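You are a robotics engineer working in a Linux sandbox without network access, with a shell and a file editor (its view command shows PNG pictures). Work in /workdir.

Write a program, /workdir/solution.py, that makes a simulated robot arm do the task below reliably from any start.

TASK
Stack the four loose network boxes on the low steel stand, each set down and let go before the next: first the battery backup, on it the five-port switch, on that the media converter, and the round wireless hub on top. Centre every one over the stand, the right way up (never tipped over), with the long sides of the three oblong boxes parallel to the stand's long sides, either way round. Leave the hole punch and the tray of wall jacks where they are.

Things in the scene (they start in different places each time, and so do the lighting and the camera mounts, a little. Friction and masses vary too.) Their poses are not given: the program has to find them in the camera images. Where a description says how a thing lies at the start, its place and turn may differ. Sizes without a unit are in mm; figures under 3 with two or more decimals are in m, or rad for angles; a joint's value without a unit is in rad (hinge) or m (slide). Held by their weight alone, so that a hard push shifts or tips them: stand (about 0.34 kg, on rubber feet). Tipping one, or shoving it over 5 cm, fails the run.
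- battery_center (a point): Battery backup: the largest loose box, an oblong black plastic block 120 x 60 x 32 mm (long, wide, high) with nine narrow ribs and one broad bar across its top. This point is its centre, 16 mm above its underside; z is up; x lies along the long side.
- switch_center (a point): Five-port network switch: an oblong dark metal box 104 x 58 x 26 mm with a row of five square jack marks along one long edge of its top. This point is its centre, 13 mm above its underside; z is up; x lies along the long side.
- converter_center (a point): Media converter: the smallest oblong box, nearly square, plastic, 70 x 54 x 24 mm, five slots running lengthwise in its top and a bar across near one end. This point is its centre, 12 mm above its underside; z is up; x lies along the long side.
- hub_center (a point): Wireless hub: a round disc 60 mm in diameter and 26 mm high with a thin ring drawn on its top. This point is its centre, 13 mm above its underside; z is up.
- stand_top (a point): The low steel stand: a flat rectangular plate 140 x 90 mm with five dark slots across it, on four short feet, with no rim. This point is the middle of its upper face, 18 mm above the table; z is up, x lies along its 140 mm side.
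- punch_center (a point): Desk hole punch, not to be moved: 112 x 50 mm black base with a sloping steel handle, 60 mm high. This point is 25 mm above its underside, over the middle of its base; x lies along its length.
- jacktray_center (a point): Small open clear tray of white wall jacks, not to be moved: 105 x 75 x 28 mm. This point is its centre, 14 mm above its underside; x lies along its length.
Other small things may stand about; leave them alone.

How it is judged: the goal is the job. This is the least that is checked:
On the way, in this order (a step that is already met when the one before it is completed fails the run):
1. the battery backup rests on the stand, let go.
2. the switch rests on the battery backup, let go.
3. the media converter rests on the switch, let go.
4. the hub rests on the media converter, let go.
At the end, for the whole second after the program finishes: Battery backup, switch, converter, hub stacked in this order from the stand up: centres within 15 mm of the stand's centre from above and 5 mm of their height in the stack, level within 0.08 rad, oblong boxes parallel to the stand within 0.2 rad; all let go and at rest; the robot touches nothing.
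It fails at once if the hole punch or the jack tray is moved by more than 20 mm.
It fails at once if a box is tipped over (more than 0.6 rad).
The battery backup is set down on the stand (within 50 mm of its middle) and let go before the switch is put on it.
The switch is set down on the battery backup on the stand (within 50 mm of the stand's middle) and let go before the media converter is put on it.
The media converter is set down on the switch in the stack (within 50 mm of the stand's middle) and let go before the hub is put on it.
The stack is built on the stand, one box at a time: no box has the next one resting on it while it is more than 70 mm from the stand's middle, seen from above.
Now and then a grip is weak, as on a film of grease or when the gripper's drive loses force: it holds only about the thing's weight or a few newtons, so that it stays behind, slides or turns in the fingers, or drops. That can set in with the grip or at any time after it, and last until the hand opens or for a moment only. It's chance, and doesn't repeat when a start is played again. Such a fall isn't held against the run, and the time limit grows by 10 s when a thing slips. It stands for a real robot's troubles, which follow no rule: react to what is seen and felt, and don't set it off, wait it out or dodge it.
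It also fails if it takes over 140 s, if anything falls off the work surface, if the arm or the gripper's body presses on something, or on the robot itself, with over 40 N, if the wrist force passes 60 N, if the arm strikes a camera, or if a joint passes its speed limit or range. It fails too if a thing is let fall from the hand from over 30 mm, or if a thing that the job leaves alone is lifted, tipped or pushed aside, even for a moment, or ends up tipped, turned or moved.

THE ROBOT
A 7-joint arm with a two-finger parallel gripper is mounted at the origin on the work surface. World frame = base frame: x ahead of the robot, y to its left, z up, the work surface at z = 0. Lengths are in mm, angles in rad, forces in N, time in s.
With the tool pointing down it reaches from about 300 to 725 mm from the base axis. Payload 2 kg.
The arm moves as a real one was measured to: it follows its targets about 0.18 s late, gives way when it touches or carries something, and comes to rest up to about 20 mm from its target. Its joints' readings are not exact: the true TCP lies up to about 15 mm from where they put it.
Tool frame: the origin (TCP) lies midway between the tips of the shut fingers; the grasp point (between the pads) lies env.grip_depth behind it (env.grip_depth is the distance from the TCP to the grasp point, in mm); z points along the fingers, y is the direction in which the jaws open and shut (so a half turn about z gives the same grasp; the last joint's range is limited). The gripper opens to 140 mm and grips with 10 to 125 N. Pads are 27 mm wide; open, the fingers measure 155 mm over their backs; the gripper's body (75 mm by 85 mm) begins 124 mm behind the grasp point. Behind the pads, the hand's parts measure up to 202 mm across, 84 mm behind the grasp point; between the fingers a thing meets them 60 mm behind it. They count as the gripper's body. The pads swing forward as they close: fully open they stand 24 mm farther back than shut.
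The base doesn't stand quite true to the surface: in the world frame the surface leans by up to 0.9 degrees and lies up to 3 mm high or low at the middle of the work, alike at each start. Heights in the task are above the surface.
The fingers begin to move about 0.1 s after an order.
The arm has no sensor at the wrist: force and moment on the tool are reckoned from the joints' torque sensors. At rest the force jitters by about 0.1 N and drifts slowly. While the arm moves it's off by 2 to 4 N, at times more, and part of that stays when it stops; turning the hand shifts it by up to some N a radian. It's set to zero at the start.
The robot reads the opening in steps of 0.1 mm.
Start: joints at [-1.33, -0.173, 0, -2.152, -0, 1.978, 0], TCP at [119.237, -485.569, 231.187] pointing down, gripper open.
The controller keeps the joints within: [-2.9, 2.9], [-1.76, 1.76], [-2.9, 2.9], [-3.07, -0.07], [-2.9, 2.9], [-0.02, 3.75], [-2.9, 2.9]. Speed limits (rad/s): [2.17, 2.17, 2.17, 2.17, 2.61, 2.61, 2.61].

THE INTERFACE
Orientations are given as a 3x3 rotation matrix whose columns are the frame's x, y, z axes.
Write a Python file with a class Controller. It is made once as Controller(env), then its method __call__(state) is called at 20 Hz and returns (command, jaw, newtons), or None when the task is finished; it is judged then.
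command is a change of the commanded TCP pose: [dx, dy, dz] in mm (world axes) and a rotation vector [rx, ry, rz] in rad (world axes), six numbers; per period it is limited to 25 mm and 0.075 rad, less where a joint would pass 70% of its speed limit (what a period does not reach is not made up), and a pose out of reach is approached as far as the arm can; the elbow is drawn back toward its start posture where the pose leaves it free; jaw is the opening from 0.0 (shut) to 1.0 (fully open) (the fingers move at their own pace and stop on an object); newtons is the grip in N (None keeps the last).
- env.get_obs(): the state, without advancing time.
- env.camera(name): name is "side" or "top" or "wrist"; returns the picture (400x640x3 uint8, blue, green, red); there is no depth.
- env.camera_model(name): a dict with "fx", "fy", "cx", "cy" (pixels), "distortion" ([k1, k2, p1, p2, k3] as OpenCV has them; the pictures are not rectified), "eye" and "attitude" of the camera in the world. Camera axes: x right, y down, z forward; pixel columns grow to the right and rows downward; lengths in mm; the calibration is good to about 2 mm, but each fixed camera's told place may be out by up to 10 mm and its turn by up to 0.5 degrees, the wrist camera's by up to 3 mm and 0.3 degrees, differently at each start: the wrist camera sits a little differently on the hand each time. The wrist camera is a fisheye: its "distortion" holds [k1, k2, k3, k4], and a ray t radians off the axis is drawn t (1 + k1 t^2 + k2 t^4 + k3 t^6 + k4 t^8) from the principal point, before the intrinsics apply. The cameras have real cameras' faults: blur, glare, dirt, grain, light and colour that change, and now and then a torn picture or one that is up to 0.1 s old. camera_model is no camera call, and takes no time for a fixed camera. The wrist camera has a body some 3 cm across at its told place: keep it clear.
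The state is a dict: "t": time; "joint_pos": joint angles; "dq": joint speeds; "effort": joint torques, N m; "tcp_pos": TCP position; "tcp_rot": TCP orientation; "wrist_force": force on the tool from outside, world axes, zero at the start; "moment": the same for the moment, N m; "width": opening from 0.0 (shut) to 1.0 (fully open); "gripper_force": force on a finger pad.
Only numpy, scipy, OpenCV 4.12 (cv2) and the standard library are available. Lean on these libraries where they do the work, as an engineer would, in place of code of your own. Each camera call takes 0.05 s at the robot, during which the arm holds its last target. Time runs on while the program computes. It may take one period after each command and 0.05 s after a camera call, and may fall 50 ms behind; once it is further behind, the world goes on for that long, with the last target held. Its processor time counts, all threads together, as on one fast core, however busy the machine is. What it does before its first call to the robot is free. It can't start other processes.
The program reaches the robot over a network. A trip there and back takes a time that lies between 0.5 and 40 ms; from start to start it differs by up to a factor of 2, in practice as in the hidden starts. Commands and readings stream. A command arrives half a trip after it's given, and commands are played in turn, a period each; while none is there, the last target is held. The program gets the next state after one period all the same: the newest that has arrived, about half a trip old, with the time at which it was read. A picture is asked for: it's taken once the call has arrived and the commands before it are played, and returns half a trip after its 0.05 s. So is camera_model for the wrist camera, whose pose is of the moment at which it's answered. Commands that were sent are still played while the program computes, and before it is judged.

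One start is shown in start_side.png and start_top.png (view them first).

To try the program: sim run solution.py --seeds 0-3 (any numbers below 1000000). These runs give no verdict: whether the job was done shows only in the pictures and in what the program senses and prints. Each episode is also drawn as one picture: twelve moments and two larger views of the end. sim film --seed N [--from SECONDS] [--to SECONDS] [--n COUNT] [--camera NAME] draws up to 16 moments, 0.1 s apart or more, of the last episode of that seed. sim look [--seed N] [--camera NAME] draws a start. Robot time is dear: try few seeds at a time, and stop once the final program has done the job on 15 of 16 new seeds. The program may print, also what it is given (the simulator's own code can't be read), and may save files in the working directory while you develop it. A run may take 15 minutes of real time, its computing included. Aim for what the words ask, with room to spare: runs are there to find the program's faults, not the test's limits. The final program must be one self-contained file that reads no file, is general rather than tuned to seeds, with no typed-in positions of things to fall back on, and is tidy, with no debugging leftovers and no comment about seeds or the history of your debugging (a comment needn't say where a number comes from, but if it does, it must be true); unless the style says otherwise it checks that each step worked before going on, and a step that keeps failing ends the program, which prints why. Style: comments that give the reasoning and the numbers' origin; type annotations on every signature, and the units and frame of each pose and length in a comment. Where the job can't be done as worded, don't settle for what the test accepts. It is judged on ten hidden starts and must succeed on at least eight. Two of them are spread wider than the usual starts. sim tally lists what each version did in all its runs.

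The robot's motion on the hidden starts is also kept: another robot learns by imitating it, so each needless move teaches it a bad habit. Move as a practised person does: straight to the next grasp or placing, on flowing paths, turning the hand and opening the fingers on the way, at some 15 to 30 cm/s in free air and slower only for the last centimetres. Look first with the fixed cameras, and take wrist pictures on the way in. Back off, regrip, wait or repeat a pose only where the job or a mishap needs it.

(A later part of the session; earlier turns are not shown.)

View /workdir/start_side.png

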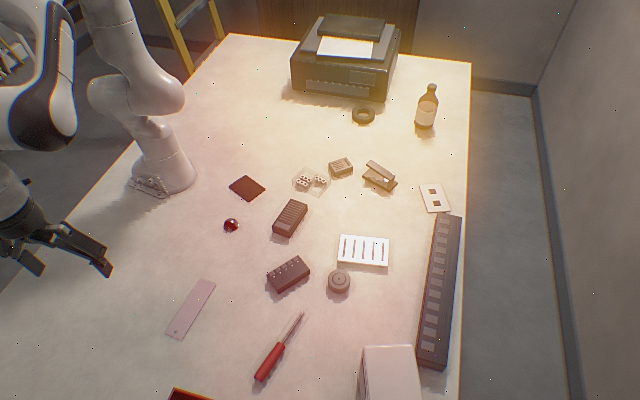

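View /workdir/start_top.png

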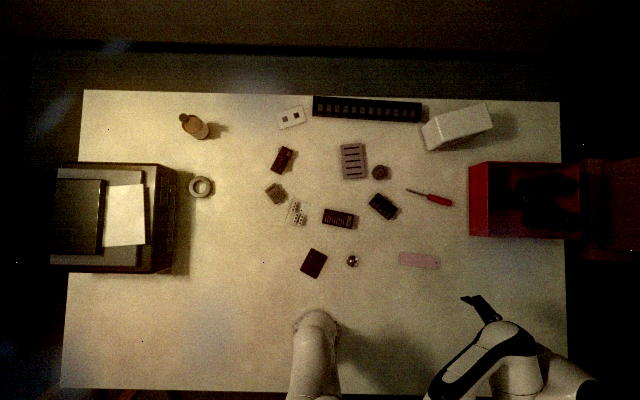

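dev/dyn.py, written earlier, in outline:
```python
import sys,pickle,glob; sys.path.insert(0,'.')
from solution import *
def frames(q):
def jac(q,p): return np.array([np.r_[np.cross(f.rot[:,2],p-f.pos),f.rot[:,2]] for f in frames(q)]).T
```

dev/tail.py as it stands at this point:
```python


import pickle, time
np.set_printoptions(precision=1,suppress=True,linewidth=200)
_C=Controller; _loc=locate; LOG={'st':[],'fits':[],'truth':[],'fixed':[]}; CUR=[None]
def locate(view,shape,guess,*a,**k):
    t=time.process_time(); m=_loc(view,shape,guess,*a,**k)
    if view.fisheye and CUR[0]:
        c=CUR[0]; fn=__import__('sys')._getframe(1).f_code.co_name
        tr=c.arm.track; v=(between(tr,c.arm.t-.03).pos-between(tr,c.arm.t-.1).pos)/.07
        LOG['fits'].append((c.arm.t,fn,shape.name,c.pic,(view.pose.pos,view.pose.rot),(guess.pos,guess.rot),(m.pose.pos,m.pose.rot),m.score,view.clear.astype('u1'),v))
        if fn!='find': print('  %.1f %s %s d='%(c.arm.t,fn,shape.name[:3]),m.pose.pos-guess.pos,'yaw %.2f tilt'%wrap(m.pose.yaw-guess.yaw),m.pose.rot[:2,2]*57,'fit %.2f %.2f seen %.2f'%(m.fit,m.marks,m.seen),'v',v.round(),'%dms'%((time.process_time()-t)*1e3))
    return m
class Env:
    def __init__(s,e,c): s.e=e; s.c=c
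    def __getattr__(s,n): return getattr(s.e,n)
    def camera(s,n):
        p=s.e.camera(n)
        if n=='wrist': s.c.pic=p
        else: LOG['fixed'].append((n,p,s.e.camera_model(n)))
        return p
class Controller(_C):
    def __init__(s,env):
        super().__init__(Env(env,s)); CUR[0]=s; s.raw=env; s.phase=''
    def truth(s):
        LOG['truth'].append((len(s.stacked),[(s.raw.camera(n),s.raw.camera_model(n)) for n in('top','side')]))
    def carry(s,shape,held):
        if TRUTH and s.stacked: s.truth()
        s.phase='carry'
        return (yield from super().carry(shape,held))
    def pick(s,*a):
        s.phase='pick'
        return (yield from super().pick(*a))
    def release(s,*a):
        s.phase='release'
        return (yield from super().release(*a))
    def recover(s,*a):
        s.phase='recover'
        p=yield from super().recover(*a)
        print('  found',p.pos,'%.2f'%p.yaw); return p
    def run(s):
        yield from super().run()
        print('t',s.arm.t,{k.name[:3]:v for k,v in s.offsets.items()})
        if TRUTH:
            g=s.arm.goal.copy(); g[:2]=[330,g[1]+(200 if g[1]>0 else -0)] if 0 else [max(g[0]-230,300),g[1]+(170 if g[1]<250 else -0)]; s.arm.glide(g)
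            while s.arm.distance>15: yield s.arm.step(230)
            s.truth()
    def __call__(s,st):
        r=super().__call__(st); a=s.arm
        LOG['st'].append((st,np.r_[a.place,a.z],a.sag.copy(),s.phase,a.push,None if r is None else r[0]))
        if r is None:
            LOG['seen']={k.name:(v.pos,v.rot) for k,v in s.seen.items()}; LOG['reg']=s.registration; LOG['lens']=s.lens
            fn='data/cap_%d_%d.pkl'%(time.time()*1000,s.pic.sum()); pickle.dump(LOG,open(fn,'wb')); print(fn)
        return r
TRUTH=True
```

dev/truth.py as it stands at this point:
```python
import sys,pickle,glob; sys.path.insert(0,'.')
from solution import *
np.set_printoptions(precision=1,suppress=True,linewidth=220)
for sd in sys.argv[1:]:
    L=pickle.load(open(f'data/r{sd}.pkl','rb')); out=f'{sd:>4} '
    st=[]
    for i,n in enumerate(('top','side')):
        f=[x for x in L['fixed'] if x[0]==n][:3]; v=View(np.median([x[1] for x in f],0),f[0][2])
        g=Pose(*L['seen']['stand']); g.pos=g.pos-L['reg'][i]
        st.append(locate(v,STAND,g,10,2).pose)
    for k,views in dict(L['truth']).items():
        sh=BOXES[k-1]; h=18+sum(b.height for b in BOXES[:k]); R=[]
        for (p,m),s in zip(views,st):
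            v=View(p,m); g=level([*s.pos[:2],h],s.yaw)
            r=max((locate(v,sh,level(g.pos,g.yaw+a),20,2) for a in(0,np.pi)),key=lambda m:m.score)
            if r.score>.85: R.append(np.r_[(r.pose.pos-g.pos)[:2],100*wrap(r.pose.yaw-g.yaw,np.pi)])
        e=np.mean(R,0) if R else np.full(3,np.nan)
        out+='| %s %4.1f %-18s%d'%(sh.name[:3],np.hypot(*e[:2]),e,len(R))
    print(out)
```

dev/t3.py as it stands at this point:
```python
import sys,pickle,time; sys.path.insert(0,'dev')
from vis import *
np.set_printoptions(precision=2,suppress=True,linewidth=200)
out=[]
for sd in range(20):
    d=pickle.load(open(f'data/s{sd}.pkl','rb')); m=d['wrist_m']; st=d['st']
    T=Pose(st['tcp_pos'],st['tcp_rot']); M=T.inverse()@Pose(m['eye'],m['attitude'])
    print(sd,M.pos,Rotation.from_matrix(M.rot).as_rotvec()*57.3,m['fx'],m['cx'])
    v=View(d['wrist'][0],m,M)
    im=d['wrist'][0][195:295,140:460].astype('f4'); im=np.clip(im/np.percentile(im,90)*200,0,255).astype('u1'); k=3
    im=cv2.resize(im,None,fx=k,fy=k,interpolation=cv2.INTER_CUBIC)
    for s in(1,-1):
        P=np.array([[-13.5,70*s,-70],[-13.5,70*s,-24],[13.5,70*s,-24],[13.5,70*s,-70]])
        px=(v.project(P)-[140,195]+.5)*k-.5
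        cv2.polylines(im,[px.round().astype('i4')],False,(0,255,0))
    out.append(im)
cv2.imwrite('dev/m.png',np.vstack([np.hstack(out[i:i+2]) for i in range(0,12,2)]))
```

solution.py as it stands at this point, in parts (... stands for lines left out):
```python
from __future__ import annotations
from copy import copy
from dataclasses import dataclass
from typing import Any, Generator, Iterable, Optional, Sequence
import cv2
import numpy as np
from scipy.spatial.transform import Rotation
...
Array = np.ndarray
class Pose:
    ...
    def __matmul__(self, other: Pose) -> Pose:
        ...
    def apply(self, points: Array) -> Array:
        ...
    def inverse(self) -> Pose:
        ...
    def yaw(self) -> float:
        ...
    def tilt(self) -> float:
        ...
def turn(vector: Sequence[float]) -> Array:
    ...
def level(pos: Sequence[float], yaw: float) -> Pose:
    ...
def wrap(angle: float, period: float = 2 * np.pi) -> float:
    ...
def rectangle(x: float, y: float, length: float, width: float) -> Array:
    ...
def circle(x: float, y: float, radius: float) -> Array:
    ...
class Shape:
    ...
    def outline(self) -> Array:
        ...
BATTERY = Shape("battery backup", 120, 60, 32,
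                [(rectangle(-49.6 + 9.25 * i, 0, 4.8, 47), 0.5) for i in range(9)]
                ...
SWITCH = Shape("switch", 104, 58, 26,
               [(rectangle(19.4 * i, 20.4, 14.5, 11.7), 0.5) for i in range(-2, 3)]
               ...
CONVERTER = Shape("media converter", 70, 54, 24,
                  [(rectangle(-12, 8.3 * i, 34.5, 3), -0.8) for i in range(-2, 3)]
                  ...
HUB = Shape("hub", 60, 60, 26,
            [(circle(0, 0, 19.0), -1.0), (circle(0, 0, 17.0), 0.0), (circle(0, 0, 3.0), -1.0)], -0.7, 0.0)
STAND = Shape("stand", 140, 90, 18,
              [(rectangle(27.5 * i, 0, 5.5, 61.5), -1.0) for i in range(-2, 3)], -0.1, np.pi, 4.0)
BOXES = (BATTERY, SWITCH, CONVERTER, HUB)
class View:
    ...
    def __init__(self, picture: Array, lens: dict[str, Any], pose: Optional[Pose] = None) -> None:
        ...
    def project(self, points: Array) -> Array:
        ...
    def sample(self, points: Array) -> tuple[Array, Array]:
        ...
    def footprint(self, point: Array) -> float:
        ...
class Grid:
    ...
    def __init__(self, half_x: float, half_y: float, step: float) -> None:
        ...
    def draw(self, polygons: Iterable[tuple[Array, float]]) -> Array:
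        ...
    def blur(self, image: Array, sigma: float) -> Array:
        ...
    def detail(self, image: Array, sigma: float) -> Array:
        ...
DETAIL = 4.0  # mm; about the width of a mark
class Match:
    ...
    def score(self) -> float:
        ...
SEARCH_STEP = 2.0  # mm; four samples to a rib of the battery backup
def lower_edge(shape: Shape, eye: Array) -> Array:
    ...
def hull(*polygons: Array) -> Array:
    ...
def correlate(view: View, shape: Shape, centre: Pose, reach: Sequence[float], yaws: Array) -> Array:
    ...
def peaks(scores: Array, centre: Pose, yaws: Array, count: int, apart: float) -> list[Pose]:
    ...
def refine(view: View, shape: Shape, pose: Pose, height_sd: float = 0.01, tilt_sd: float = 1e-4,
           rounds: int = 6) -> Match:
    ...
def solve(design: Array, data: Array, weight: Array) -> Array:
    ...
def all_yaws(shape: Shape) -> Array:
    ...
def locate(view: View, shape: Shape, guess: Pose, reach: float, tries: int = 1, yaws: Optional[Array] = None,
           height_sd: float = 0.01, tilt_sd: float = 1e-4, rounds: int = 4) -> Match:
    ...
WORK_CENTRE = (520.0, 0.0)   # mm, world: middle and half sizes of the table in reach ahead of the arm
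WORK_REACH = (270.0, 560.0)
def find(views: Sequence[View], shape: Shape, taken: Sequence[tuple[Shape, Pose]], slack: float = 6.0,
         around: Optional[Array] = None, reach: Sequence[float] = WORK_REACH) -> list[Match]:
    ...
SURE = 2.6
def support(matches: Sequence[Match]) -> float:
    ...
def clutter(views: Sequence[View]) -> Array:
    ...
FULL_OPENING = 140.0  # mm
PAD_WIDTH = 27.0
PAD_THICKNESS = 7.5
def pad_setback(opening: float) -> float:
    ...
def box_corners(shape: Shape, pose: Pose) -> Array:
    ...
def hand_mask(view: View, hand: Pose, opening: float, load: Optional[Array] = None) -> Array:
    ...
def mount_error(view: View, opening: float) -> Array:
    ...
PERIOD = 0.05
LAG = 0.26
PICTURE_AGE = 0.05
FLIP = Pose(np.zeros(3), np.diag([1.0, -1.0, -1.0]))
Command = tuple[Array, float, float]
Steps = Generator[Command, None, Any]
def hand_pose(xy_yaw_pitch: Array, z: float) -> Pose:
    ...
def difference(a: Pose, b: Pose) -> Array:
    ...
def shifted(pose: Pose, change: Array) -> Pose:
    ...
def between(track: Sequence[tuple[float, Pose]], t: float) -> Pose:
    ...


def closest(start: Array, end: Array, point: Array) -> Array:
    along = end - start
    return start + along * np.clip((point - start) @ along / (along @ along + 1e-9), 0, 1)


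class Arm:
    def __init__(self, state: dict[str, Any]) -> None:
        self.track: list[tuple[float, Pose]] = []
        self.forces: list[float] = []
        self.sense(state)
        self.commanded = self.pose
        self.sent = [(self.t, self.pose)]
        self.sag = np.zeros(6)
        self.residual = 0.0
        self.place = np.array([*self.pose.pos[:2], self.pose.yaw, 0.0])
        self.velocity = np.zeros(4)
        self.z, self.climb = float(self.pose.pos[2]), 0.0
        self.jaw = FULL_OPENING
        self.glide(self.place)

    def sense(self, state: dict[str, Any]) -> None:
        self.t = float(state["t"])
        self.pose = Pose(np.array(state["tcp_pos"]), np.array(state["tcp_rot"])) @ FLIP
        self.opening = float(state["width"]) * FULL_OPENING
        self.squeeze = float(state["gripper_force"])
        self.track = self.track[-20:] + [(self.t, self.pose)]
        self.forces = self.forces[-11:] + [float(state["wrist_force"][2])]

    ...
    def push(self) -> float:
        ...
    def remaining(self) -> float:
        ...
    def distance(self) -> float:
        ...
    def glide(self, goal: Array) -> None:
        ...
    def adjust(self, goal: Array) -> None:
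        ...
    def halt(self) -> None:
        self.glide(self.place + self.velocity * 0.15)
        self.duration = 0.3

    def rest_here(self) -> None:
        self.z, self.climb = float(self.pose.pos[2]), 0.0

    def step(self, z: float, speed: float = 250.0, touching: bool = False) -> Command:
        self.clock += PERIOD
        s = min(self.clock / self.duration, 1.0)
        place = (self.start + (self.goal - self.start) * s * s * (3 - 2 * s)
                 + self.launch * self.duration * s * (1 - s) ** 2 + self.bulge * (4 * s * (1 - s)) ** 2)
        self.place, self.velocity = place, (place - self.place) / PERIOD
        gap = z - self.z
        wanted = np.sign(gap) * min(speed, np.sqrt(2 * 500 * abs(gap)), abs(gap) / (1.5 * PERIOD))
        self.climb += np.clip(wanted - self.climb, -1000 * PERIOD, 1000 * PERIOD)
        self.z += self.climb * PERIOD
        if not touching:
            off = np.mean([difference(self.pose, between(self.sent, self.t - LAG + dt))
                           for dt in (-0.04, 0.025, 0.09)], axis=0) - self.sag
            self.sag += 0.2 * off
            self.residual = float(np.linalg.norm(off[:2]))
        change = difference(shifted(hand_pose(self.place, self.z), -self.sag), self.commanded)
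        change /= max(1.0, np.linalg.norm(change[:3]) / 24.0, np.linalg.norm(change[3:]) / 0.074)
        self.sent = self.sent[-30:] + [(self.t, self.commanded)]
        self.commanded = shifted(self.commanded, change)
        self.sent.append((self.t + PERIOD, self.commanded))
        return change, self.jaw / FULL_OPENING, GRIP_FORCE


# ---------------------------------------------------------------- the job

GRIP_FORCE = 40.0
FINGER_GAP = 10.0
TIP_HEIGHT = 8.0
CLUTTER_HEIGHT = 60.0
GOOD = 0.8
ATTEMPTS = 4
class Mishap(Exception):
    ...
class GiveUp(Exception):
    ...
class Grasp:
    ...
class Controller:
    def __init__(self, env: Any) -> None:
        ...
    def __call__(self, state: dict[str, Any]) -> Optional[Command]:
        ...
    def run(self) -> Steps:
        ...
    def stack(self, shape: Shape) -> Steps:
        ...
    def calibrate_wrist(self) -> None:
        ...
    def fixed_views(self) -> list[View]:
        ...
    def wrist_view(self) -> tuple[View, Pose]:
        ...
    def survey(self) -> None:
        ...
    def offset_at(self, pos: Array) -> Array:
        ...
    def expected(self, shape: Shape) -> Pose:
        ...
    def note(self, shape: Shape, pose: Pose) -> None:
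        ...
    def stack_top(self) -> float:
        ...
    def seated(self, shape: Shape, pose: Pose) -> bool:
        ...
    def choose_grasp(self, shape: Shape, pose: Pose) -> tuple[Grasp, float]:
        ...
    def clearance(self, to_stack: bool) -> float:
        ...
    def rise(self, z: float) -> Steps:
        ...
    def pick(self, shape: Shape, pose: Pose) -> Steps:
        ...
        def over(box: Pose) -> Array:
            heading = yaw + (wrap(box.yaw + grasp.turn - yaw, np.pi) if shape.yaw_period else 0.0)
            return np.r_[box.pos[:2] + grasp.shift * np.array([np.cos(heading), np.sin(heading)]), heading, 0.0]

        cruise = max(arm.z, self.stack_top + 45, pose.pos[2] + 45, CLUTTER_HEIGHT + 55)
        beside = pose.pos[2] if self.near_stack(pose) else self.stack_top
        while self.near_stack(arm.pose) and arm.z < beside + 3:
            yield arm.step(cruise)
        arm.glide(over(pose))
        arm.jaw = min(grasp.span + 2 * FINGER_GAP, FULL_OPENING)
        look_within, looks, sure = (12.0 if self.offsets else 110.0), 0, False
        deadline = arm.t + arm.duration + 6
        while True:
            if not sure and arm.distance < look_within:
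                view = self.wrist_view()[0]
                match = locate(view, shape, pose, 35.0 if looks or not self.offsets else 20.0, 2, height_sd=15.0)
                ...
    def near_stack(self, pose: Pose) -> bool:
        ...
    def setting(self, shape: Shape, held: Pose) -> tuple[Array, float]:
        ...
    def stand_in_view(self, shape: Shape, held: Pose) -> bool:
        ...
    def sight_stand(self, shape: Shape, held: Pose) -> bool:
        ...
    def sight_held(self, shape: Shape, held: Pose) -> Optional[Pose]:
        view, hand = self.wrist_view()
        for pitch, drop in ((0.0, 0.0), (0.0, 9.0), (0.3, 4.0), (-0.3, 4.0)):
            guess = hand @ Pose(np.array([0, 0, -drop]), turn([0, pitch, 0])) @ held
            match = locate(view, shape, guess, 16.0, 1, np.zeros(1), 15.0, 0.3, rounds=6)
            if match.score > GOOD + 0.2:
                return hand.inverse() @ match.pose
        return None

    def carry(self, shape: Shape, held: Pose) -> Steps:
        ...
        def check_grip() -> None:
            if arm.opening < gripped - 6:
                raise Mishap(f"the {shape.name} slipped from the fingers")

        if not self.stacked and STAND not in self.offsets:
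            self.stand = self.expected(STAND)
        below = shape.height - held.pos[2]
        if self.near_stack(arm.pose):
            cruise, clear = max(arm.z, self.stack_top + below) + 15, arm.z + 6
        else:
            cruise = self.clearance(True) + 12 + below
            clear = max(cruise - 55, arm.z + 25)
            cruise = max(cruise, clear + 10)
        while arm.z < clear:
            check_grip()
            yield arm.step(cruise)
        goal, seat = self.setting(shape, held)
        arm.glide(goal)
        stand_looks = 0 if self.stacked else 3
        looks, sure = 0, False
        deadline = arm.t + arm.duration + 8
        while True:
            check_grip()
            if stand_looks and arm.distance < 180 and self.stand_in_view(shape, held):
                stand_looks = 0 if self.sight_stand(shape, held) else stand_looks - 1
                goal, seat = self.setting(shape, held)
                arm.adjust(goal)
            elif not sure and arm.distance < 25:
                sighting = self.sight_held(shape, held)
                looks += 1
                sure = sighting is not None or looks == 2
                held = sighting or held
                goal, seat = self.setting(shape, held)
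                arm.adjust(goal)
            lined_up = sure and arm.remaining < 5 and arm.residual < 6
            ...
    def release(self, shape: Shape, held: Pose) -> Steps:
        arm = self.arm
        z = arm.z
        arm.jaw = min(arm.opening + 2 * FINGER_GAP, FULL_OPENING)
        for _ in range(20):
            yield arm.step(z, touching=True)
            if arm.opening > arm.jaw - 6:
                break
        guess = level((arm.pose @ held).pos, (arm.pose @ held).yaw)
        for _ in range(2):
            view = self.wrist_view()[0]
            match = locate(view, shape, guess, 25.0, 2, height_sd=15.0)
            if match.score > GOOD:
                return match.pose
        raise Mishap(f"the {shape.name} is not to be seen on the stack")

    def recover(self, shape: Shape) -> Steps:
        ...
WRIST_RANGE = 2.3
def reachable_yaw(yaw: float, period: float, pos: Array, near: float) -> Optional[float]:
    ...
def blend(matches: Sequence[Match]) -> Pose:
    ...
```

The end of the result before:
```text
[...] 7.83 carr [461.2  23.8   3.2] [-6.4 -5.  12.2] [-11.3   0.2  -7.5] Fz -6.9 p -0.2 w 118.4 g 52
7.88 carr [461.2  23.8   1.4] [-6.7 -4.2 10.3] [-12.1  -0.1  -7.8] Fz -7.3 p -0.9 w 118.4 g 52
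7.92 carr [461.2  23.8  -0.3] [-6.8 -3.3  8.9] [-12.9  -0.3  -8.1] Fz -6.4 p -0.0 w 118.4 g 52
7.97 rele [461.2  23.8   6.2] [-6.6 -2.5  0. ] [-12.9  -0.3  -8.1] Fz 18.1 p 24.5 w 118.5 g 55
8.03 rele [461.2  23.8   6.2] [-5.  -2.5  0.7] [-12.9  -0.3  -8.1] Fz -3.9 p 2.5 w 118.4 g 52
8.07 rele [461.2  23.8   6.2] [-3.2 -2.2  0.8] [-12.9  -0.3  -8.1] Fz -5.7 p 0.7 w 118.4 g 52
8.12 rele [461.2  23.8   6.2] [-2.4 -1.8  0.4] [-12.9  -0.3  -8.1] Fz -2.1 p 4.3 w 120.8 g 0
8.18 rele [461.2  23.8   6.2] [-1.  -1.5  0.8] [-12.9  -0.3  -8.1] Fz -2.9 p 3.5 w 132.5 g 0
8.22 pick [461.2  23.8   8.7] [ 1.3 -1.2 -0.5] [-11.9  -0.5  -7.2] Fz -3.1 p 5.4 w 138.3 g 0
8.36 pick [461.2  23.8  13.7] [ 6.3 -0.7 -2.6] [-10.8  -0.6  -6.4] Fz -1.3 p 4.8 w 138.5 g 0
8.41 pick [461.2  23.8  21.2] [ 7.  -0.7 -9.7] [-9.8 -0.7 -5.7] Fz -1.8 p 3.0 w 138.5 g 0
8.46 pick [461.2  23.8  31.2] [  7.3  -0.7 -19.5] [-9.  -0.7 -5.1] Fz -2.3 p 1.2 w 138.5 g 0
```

```bash
cd /workdir; cat > dev/dyn2.py <<'E'
import sys; sys.path.insert(0,'dev')
from dyn import *
from scipy.optimize import least_squares
def fk(q): return frames(q)[-1]@Pose(np.array([0,0,350.87]),np.eye(3))
def recon(L,k):
    q=L[0][0]['joint_pos'].copy(); q0=q.copy(); off=fk(q).inverse()@Pose(L[0][0]['tcp_pos'],L[0][0]['tcp_rot']); c=fk(q)@off; Q=[]
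    W=np.array([1e-3]*3+[1]*3)
    for st,ref,sag,ph,push,cmd in L[:-1]:
        c=shifted(c,cmd)
        for i in range(2):
            P=fk(q)@off; J=W[:,None]*jac(q,P.pos); Ji=np.linalg.pinv(J)
            q=q+Ji@(W*difference(c,P))+(np.eye(7)-Ji@J)@(q0-q)*k*(i==0)
        Q.append(q)
    return np.array(Q)
for sd in sys.argv[1:]:
    L,_=load(sd); M=np.array([l[0]['joint_pos'] for l in L[:-1]]); T=np.array([l[0]['t'] for l in L[:-1]])
    for k in(0,.02,.05,.1,.2,.5,1):
        Q=recon(L,k); print(k,(M[5:]-Q[:-5]).std(0)*1e3)
    print(M[::40].T)
E
python3 dev/dyn2.py 3 5
```

```text
0 [280.28 103.32 275.12  35.06 268.6   47.32 182.02]
0.02 [238.34  66.32 236.16  34.33 183.59  34.54 125.17]
0.05 [269.92  65.39 267.5   34.34 181.35  33.74 124.16]
0.1 [286.22  64.4  283.65  34.23 180.32  33.1  123.68]
0.2 [295.07  63.76 292.5   34.12 180.24  32.63 123.71]
0.5 [300.02  63.58 297.57  34.03 180.71  32.34 124.12]
1 [301.3   63.61 298.94  34.   180.92  32.28 124.3 ]
[[-1.33 -0.93 -0.61 -0.21 -0.4  -0.55 -0.17  0.18  0.39  0.19  0.16  0.47  0.26  0.17]
 [-0.17  0.07  0.37  0.06  0.17  0.39 -0.08  0.24  0.64 -0.15 -0.19  0.25 -0.19 -0.26]
 [-0.    0.45  0.21  0.25 -0.14 -0.07  0.21  0.24  0.12 -0.13 -0.04  0.09 -0.19 -0.1 ]
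 [-2.15 -2.23 -2.13 -2.54 -2.08 -1.93 -2.52 -1.96 -1.64 -2.5  -2.4  -2.27 -2.46 -2.37]
 [ 0.   -0.04 -0.13 -0.03  0.02  0.05  0.01 -0.06 -0.11 -0.01 -0.02 -0.03 -0.03 -0.03]
 [ 1.98  2.29  2.49  2.6   2.26  2.34  2.44  2.2   2.28  2.35  2.22  2.52  2.26  2.12]
 [ 0.    1.93  2.23  1.74  0.78  0.56  0.15 -0.26 -0.44  0.17  0.01 -0.64 -1.12 -1.14]]
0 [252.45  80.28 250.93  57.22 211.55  55.15 107.72]
0.02 [105.35  48.81  99.83  54.37  90.4   33.4   43.97]
0.05 [127.63  47.02 120.06  54.23  81.74  32.46  40.83]
0.1 [145.3   46.17 137.13  54.08  78.99  32.05  40.82]
0.2 [157.69  45.43 149.29  53.92  77.88  31.69  41.3 ]
0.5 [166.18  44.76 157.64  53.77  77.81  31.37  42.11]
1 [168.81  44.5  160.29  53.72  77.99  31.27  42.52]
[[-1.33 -0.89 -0.19 -0.21 -0.3  -0.01 -0.12 -0.27 -0.46 -0.31 -0.26 -0.27 -0.26 -0.14]
 [-0.17 -0.53  0.43  0.4   0.73  0.1   0.24  0.66  0.49  0.65  0.13  0.21  0.67 -0.11]
 [ 0.    0.34  0.39  0.14  0.07  0.04 -0.02  0.02 -0.06  0.06 -0.03 -0.04 -0.    0.06]
 [-2.15 -2.48 -1.96 -1.78 -1.38 -2.37 -2.01 -1.37 -1.84 -1.37 -2.02 -2.34 -1.31 -2.07]
 [ 0.    0.18 -0.21 -0.08 -0.05 -0.01 -0.   -0.    0.04 -0.04 -0.01  0.01  0.01 -0.  ]
 [ 1.98  1.98  2.34  2.18  2.13  2.48  2.26  2.03  2.34  2.02  2.13  2.55  1.97  1.94]
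 [-0.    0.43  1.13  0.51  0.09  1.44  0.75  0.06  0.11  0.08  0.59  0.77  0.83  1.  ]]
```

```bash
cd /workdir; sed -i 's/@(q0-q)\*k/@((q0-q)*[0,0,1,0,0,0,0])*k/; s/for k in(0,.02,.05,.1,.2,.5,1)/for k in(.02,.035,.05,.075,.1,.15)/; /M\[::40\]/d' dev/dyn2.py; python3 dev/dyn2.py 3 5
```

```text
0.02 [52.61 35.63 50.86 33.26 38.85 24.26 32.65]
0.035 [17.23 34.54 14.78 33.2  17.09 24.25 22.55]
0.05 [28.76 34.3  29.7  33.18 14.97 24.42 20.45]
0.075 [61.57 34.12 63.32 33.17 22.65 24.6  21.49]
0.1 [83.58 34.   85.61 33.15 29.55 24.68 23.79]
0.15 [109.23  33.85 111.62  33.14  37.76  24.74  27.52]
0.02 [72.35 43.22 80.19 53.64 54.05 30.01 29.94]
0.035 [23.33 40.9  25.02 53.47 19.1  29.31 18.74]
0.05 [16.66 40.55 17.61 53.42 14.66 29.47 20.01]
0.075 [49.96 40.72 53.56 53.41 31.72 29.79 27.97]
0.1 [71.99 40.97 76.21 53.4  42.21 29.98 33.85]
0.15 [ 97.48  41.32 101.66  53.4   52.55  30.15  40.43]
```

```bash
cd /workdir; cat > dev/dyn3.py <<'E'
import sys; sys.path.insert(0,'dev'); argv=sys.argv[1:]; sys.argv=sys.argv[:1]
from dyn2 import *
from scipy.signal import lfilter
for sd in argv:
    L,_=load(sd); M=np.array([l[0]['joint_pos'] for l in L[:-1]]); T=np.array([l[0]['t'] for l in L[:-1]]); G=np.array([l[0]['gripper_force']>5 for l in L[:-1]])
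    Q=min((recon(L,k) for k in(.036,.038,.04,.042,.044,.046)),key=lambda Q:(M[5:,2]-Q[:-5,2]).std())
    tt=np.arange(T[0],T[-1],.01); TT=np.c_[T,T+.0499].ravel(); TT=np.maximum.accumulate(TT); print(sd)
    for j in range(7):
        U=np.interp(tt,TT,np.c_[np.r_[Q[0,j],Q[:-1,j]],Q[:,j]].ravel())
        def res(p):
            x=np.interp(tt-p[0],tt,U); y=np.zeros_like(x); c=x[0]; a=.01/max(p[1],.011); f=p[2]*1e-3
            for i,u in enumerate(x):
                e=u-c; c+=a*(e-min(max(e,-f),f)); y[i]=c
            return (np.interp(T,tt,y)+(p[3]+p[4]*G)*1e-3-M[:,j])*1e3
        r=least_squares(res,[.1,.1,5,0,0],diff_step=1e-2,x_scale=[.01,.01,1,1,1],max_nfev=25)
        print('  j%d'%(j+1),'delay %.3f tau %.3f fric %.1f const %.1f load %.1f'%tuple(r.x),'rms %.1f'%r.fun.std())
E
python3 dev/dyn3.py 2 3 4 5
```

```text
2
  j1 delay 0.138 tau 0.001 fric 12.4 const -2.2 load -3.1 rms 10.8
  j2 delay 0.162 tau 0.130 fric 7.7 const 7.2 load -3.4 rms 8.3
  j3 delay -0.040 tau 0.327 fric 4.2 const 0.0 load -0.4 rms 9.7
  j4 delay 0.156 tau 0.143 fric 14.0 const -2.1 load -1.2 rms 12.9
  j5 delay -0.032 tau 0.278 fric 14.8 const 3.0 load 2.1 rms 4.9
  j6 delay 0.165 tau 0.038 fric 25.5 const 0.2 load 12.7 rms 11.9
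  j7 delay 0.160 tau 0.048 fric 19.8 const -6.0 load -3.2 rms 8.0
3
  j1 delay 0.166 tau 0.029 fric 13.4 const 5.7 load 4.7 rms 10.1
  j2 delay 0.188 tau 0.099 fric 11.4 const 4.1 load 9.3 rms 9.8
  j3 delay 0.166 tau -0.153 fric 7.6 const -4.4 load -6.7 rms 12.6
  j4 delay 0.180 tau 0.124 fric 10.9 const 1.2 load -2.1 rms 11.1
  j5 delay 0.045 tau 0.137 fric 18.3 const -4.1 load -0.3 rms 8.4
  j6 delay 0.157 tau 0.079 fric 18.6 const 4.2 load -6.1 rms 11.4
  j7 delay 0.144 tau 0.078 fric 18.1 const -1.4 load -0.3 rms 11.1
4
  j1 delay 0.108 tau -0.282 fric 20.2 const 1.8 load -7.5 rms 19.6
  j2 delay 0.184 tau 0.101 fric 12.3 const 9.6 load 0.9 rms 9.4
  j3 delay -0.018 tau 0.235 fric 9.9 const -5.5 load 12.6 rms 18.2
  j4 delay 0.180 tau 0.111 fric 15.7 const 2.3 load 2.7 rms 10.5
  j5 delay -0.024 tau 0.247 fric 18.1 const -2.5 load -2.0 rms 9.9
  j6 delay 0.166 tau 0.061 fric 17.0 const -3.4 load 7.4 rms 9.8
  j7 delay 0.118 tau 0.092 fric 19.1 const 1.0 load -4.1 rms 12.1
5
  j1 delay 0.161 tau 0.034 fric 8.9 const 2.5 load 1.0 rms 8.1
  j2 delay 0.191 tau 0.103 fric 11.9 const 5.2 load -3.7 rms 7.8
  j3 delay 0.152 tau 0.070 fric 5.7 const -0.4 load -3.8 rms 8.0
  j4 delay 0.157 tau 0.146 fric 15.0 const -3.7 load 1.3 rms 15.3
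  j5 delay 0.093 tau 0.126 fric 14.1 const -6.6 load -1.9 rms 4.5
  j6 delay 0.150 tau 0.094 fric 18.9 const 4.4 load 13.1 rms 12.8
  j7 delay 0.170 tau 0.050 fric 16.3 const 2.2 load 0.5 rms 6.0
```

```bash
cd /workdir; cat > dev/dyn4.py <<'E'
import sys; sys.path.insert(0,'dev')
from dyn import *
D=[]
for sd in sys.argv[1:]:
    L,sent=load(sd); r=[]
    for st,ref,sag,ph,push,cmd in L[1:-1]:
        P=Pose(st['tcp_pos'],st['tcp_rot']); J=jac(st['joint_pos'],P.pos)
        S=[x for x in sent if abs(x[0]-st['t'])<4]
        e=np.mean([difference(P,between(S,st['t']-LAG+dt)) for dt in(-.04,.025,.09)],0)
        r.append((st,J,e,ph))
    D.append(r)
W=np.array([1,1,1,200,200,200])
for kx in(0,1):
 for w in(.0005,.002,.006,'v'):
  A=[];B=[];S=[]
  for n,r in enumerate(D):
    s=np.zeros(7); qp=r[0][0]['joint_pos']
    for st,J,e,ph in r:
        s=np.tanh(st['dq']/.02) if w=='v' else np.clip(s+(st['joint_pos']-qp)/w,-1,1); qp=st['joint_pos']
        if ph=='release': continue
        Jm=J*np.array([1e-3]*3+[1]*3)[:,None]
        C=J@np.linalg.inv(np.diag([40,30,50,25,35,25,10.])+Jm.T@np.diag([750]*3+[15]*3)@Jm)*.1 if kx else J*1e-3
        c=np.zeros((6,8*len(D))); c[:,8*n:8*n+8]=np.c_[C,C@Jm[2]*(st['gripper_force']>5)]
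        A.append(W[:,None]*np.c_[C*s,C*st['dq'],c]); B.append(W*e); S.append(np.linalg.norm((J@st['dq'])[:3])<70)
  A=np.array(A);B=np.array(B);S=np.array(S); N=A.shape[2]; wt=np.where(S,1,.5)
  x=np.linalg.lstsq(np.r_[(A*wt[:,None,None]).reshape(-1,N),.05*np.eye(N)],np.r_[(B*wt[:,None]).ravel(),np.zeros(N)],rcond=None)[0]
  R=B-A@x
  print(kx,w,'fric',x[:7],'visc',x[7:14],'\n    slow',B[S].std(0),'->',R[S].std(0),'fast',R[~S].std(0))
E
python3 dev/dyn4.py 2 3 4 5
```

```text
0 0.0005 fric [ -0.63   1.96  -0.46  -2.03 -10.17  -7.89 -12.26] visc [ 34.53 -45.19  23.18 -40.13  27.64 -50.79  20.59] 
    slow [3.89 2.79 3.41 1.98 2.02 2.71] -> [2.79 1.88 3.11 1.49 1.34 1.66] fast [3.58 2.79 4.35 1.73 2.25 1.41]
0 0.002 fric [ -0.22   1.57   0.14  -1.84  -9.55  -7.35 -12.15] visc [ 32.85 -43.55  20.25 -40.1   24.51 -53.    20.06] 
    slow [3.89 2.79 3.41 1.98 2.02 2.71] -> [3.04 2.04 3.16 1.54 1.35 1.78] fast [3.68 2.79 4.34 1.75 2.31 1.43]
0 0.006 fric [ -0.11   1.06   0.69  -1.27  -9.13  -6.25 -11.98] visc [ 31.52 -42.48  17.43 -41.32  19.36 -58.66  19.14] 
    slow [3.89 2.79 3.41 1.98 2.02 2.71] -> [3.28 2.17 3.19 1.56 1.43 1.94] fast [3.86 2.77 4.32 1.74 2.39 1.58]
0 v fric [ -2.1    1.91  -2.43  -3.71 -14.65 -11.96 -17.81] visc [ 42.29 -46.44  29.53 -37.64  48.2  -37.17  30.15] 
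    slow [3.89 2.79 3.41 1.98 2.02 2.71] -> [2.61 2.29 3.   2.   1.73 2.04] fast [3.6  2.9  4.32 1.92 2.09 1.63]
1 0.0005 fric [ -3.73  -4.    -2.98  -8.3   -8.34 -11.33  -3.36] visc [105.11 -39.19  85.93 -18.97  18.97  11.09   4.72] 
    slow [3.89 2.79 3.41 1.98 2.02 2.71] -> [2.96 2.33 3.47 1.51 1.61 1.56] fast [4.1  4.04 3.85 2.48 2.78 1.35]
1 0.002 fric [ -1.79  -5.     0.16  -7.42  -8.15 -12.14  -3.3 ] visc [ 99.12 -37.21  71.39 -20.82  17.3   13.15   4.59] 
    slow [3.89 2.79 3.41 1.98 2.02 2.71] -> [3.1  2.41 3.33 1.65 1.52 1.7 ] fast [4.05 3.96 3.88 2.49 2.77 1.37]
1 0.006 fric [  0.36  -5.31   4.55  -5.67  -8.35 -11.42  -3.2 ] visc [ 93.99 -37.33  53.2  -23.83  15.48   9.15   4.36] 
    slow [3.89 2.79 3.41 1.98 2.02 2.71] -> [3.32 2.51 3.23 1.7  1.55 1.87] fast [4.1  3.87 3.9  2.43 2.82 1.55]
1 v fric [-12.5   -3.16 -11.38 -11.58 -10.77 -12.9   -4.87] visc [134.65 -41.21 110.07 -12.05  30.81  18.44   7.02] 
    slow [3.89 2.79 3.41 1.98 2.02 2.71] -> [3.06 2.37 3.57 1.88 1.83 2.  ] fast [4.33 4.27 3.86 2.52 3.   1.61]
```

```bash
cd /workdir; python3 - <<'E'
s=open('solution.py').read()
s=s.replace('''class Arm:
''','''LINKS = ((0, 333, 0), (0, 0, -1), (0, 316, 1), (82.5, 0, 1), (-82.5, 384, -1), (0, 0, 1), (88, 0, 1))
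FRICTION = np.array([0.0, 0.0, 0.0, 2.0, 9.5, 8.0, 12.0]) * 1e-3
EXTRA_LAG = np.array([-34.0, 44.0, -22.0, 40.0, -26.0, 50.0, -20.0]) * 1e-3


def jacobian(joints: Array, point: Array) -> Array:
    """How a point of the hand (mm, world) shifts (mm) and turns (rad) with each joint (rad)."""
    frame, columns = level([0, 0, 0], 0.0), []
    for (along, up, twist), angle in zip(LINKS, joints):
        frame = frame @ Pose(np.array([along, 0, 0]), turn([twist * np.pi / 2, 0, 0])) @ level([0, 0, up], angle)
        columns.append(np.r_[np.cross(frame.rot[:, 2], point - frame.pos), frame.rot[:, 2]])
    return np.array(columns).T


class Arm:
''')
s=s.replace('''        self.commanded = self.pose
''','''        self.commanded = self.wanted = self.pose
        self.rubbing = np.zeros(7)
''')
s=s.replace('''        self.squeeze = float(state["gripper_force"])
''','''        self.joints = np.array(state["joint_pos"])
''')
a=s.index("        if not touching:"); b=s.index("        return change, self.jaw")
s=s[:a]+'''        if not touching:
            off = np.mean([difference(self.pose, between(self.sent, self.t - LAG + dt))
                           for dt in (-0.04, 0.025, 0.09)], axis=0) - self.sag
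            self.sag += 0.22 / (1 + (self.speed / 100) ** 2) * off
            self.residual = float(np.linalg.norm(off[:2]))
        wanted = hand_pose(self.place, self.z)
        lead = self.lead(wanted) if not touching else self.last_lead
        self.last_lead = lead
        target = shifted(wanted, -self.sag)
        self.sent = self.sent[-30:] + [(self.t, self.sent[-1][1]), (self.t + PERIOD, target)]
        self.wanted = wanted
        change = difference(shifted(target, lead), self.commanded)
        change /= max(1.0, np.linalg.norm(change[:3]) / 24.0, np.linalg.norm(change[3:]) / 0.074)
        self.commanded = shifted(self.commanded, change)
'''+s[b:]
s=s.replace('''    def step(self, z''','''    @property
    def speed(self) -> float:
        """How fast (mm/s) the hand is moving, by its readings."""
        return float(np.linalg.norm(self.pose.pos - between(self.track, self.t - 0.1).pos) / 0.1)

    def lead(self, wanted: Pose) -> Array:
        """What to add to the wanted pose (mm and rad, world) for the joints' friction and uneven lag."""
        now = jacobian(self.joints, self.pose.pos)
        there = jacobian(self.joints + np.linalg.pinv(now) @ difference(wanted, self.pose), wanted.pos)
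        elbow = np.array([0, 0, -0.04 * self.joints[2], 0, 0, 0, 0])
        move = elbow + np.linalg.pinv(there) @ (difference(wanted, self.wanted) - there @ elbow)
        self.rubbing = np.clip(self.rubbing + move / 0.002, -1.0, 1.0)
        return there @ (FRICTION * self.rubbing + EXTRA_LAG * move / PERIOD)

    def step(self, z''')
s=s.replace("        self.rubbing = np.zeros(7)\n","        self.rubbing = np.zeros(7)\n        self.last_lead = np.zeros(6)\n")
s=s.replace('''            match = locate(view, shape, guess, 16.0, 1, np.zeros(1), 15.0, 0.3, rounds=6)
''','''            match = max(refine(view, shape, guess, 15.0, 0.3),
                        locate(view, shape, guess, 16.0, 2, np.zeros(1), 15.0, 0.3), key=lambda m: m.score)
''')
s=s.replace("match = locate(view, shape, guess, 25.0, 2, height_sd=15.0)","match = locate(view, shape, guess, 20.0, 3, height_sd=15.0)")
s=s.replace("35.0 if looks or not self.offsets else 20.0, 2,","35.0 if looks or not self.offsets else 22.0, 3,")
s=s.replace("lined_up = sure and arm.remaining < 5 and arm.residual < 6","lined_up = sure and arm.remaining < 5 and arm.residual < 5")
open('solution.py','w').write(s)
s=open('dev/tail.py').read()
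s=s.replace('''        return (yield from super().release(*a))''','''        e=s.arm.pose.pos[:2]-s.arm.goal[:2]
        p=yield from super().release(*a)
        print('  == placed: track',e,'box-target',p.pos-[*s.stand.pos[:2],s.stack_top+a[0].height]); LOG.setdefault('rel',{})[len(s.stacked)+1]=(p.pos-s.stand.pos)[:2]
        return p''').replace('''        return (yield from super().pick(*a))''','''        h=yield from super().pick(*a)
        print('  == gripped: track',s.arm.pose.pos[:2]-s.arm.goal[:2],'w %.1f'%s.arm.opening,'held',h.pos)
        return h''')
open('dev/tail.py','w').write(s)
s=open('dev/truth.py').read()
s=s.replace("out+='| %s %4.1f %-18s%d'%(sh.name[:3],np.hypot(*e[:2]),e,len(R))","out+='| %s %4.1f %-16s%d %-11s'%(sh.name[:3],np.hypot(*e[:2]),e,len(R),e[:2]-L.get('rel',{}).get(k,np.nan))")
open('dev/truth.py','w').write(s)
E
cat > dev/t6.py <<'E'
import sys,pickle,time; sys.path.insert(0,'.')
import solution as S
from solution import *
np.set_printoptions(precision=2,suppress=True,linewidth=200)
src=open('solution.py').read()
out=[]
for sd in range(20):
    d=pickle.load(open(f'data/s{sd}.pkl','rb'))
    class E:
        i=0
        def camera(s,n): s.i+=1; return d[n][s.i%3]
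        def camera_model(s,n): return {k:np.copy(v) if hasattr(v,'shape') else v for k,v in d[n+'_m'].items()}
    c=Controller(E()); c.arm=Arm(d['st']); c.survey(); s=f'{sd} '
    im=cv2.cvtColor((c.clutter*200).astype('u1'),cv2.COLOR_GRAY2BGR)
    for sh in BOXES:
        p=c.expected(sh); g,yaw=c.choose_grasp(sh,p); s+='| span %d shift %d yaw %.1f'%(g.span,g.shift,yaw)
        px=lambda P:np.int32((P[:,:2]-WORK_CENTRE)/2+[135,280])
        cv2.polylines(im,[px(p.apply(np.c_[sh.outline,0*sh.outline[:,0]]))],True,(255,0,0))
        for sg in(1,-1):
            r=rectangle(g.shift,sg*(g.span/2+14),27,7.5); cv2.fillConvexPoly(im,px(level(p.pos,yaw).apply(np.c_[r,0*r[:,0]])),(0,0,255))
        c.stacked.append(sh); c.arm.goal=np.r_[c.stand.pos[:2],reachable_yaw(c.stand.yaw+g.turn,np.pi,c.stand.pos,yaw),0]
    print(s); out.append(im.transpose(1,0,2)[::-1,::-1][:,30:-30])
cv2.imwrite('dev/m.png',np.vstack([np.hstack(out[i:i+4]) for i in range(0,20,4)]))
E
OMP_NUM_THREADS=1 python3 dev/t6.py
```

View /workdir/dev/m.png

```text
0 | span 60 shift 0 yaw -1.3| span 104 shift 0 yaw -0.9| span 54 shift 0 yaw -1.8| span 60 shift 0 yaw -1.1
1 | span 60 shift 0 yaw -0.9| span 58 shift 0 yaw -1.1| span 54 shift -15 yaw -0.3| span 60 shift 0 yaw -0.2
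2 | span 120 shift 0 yaw 1.1| span 58 shift 0 yaw 1.9| span 70 shift 0 yaw 1.0| span 60 shift 0 yaw 1.3
3 | span 120 shift 0 yaw -2.5| span 58 shift 0 yaw -1.3| span 54 shift 0 yaw 1.0| span 60 shift 0 yaw -1.7
4 | span 120 shift 0 yaw -1.1| span 58 shift 0 yaw -1.9| span 70 shift 0 yaw 0.5| span 60 shift 0 yaw 1.6
5 | span 60 shift 0 yaw -0.8| span 58 shift 0 yaw -1.4| span 54 shift 0 yaw -0.7| span 60 shift 0 yaw -1.1
6 | span 60 shift 0 yaw -0.8| span 58 shift 0 yaw -0.8| span 54 shift 0 yaw -1.1| span 60 shift 0 yaw -1.4
7 | span 60 shift 0 yaw 0.7| span 58 shift 0 yaw 1.6| span 70 shift 0 yaw 0.6| span 60 shift 0 yaw 1.1
8 | span 60 shift 0 yaw -1.3| span 58 shift 0 yaw -0.3| span 54 shift 0 yaw 1.5| span 60 shift 0 yaw -1.2
9 | span 60 shift 0 yaw -0.9| span 58 shift 0 yaw -0.7| span 54 shift 0 yaw 0.5| span 60 shift 0 yaw -1.1
10 | span 120 shift 0 yaw -1.6| span 104 shift 0 yaw -0.4| span 54 shift 0 yaw -1.4| span 60 shift 0 yaw -0.8
11 | span 60 shift 0 yaw -0.7| span 58 shift 0 yaw 1.6| span 54 shift 0 yaw 0.6| span 60 shift 0 yaw -1.0
12 | span 60 shift 0 yaw -1.9| span 58 shift 0 yaw 1.2| span 70 shift 0 yaw -1.2| span 60 shift 0 yaw -1.5
13 | span 120 shift 0 yaw 1.2| span 104 shift 0 yaw 2.1| span 54 shift 0 yaw 2.0| span 60 shift 0 yaw -1.3
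14 | span 60 shift 0 yaw -1.5| span 58 shift 0 yaw -0.5| span 54 shift 0 yaw 1.5| span 60 shift 0 yaw -0.4
15 | span 120 shift 0 yaw -0.7| span 104 shift 0 yaw -1.3| span 54 shift 0 yaw -0.8| span 60 shift 0 yaw -1.0
16 | span 120 shift 0 yaw 1.5| span 58 shift 0 yaw 1.4| span 54 shift 0 yaw 1.3| span 60 shift 0 yaw -1.5
17 | span 120 shift 0 yaw -0.9| span 104 shift 0 yaw 1.8| span 70 shift 0 yaw 2.1| span 60 shift 0 yaw 1.9
18 | span 120 shift 0 yaw -0.7| span 58 shift 0 yaw -1.5| span 54 shift 0 yaw 1.5| span 60 shift 0 yaw 1.4
19 | span 60 shift 0 yaw -0.6| span 104 shift 0 yaw 1.4| span 54 shift -15 yaw 1.0| span 60 shift 0 yaw -1.0
```

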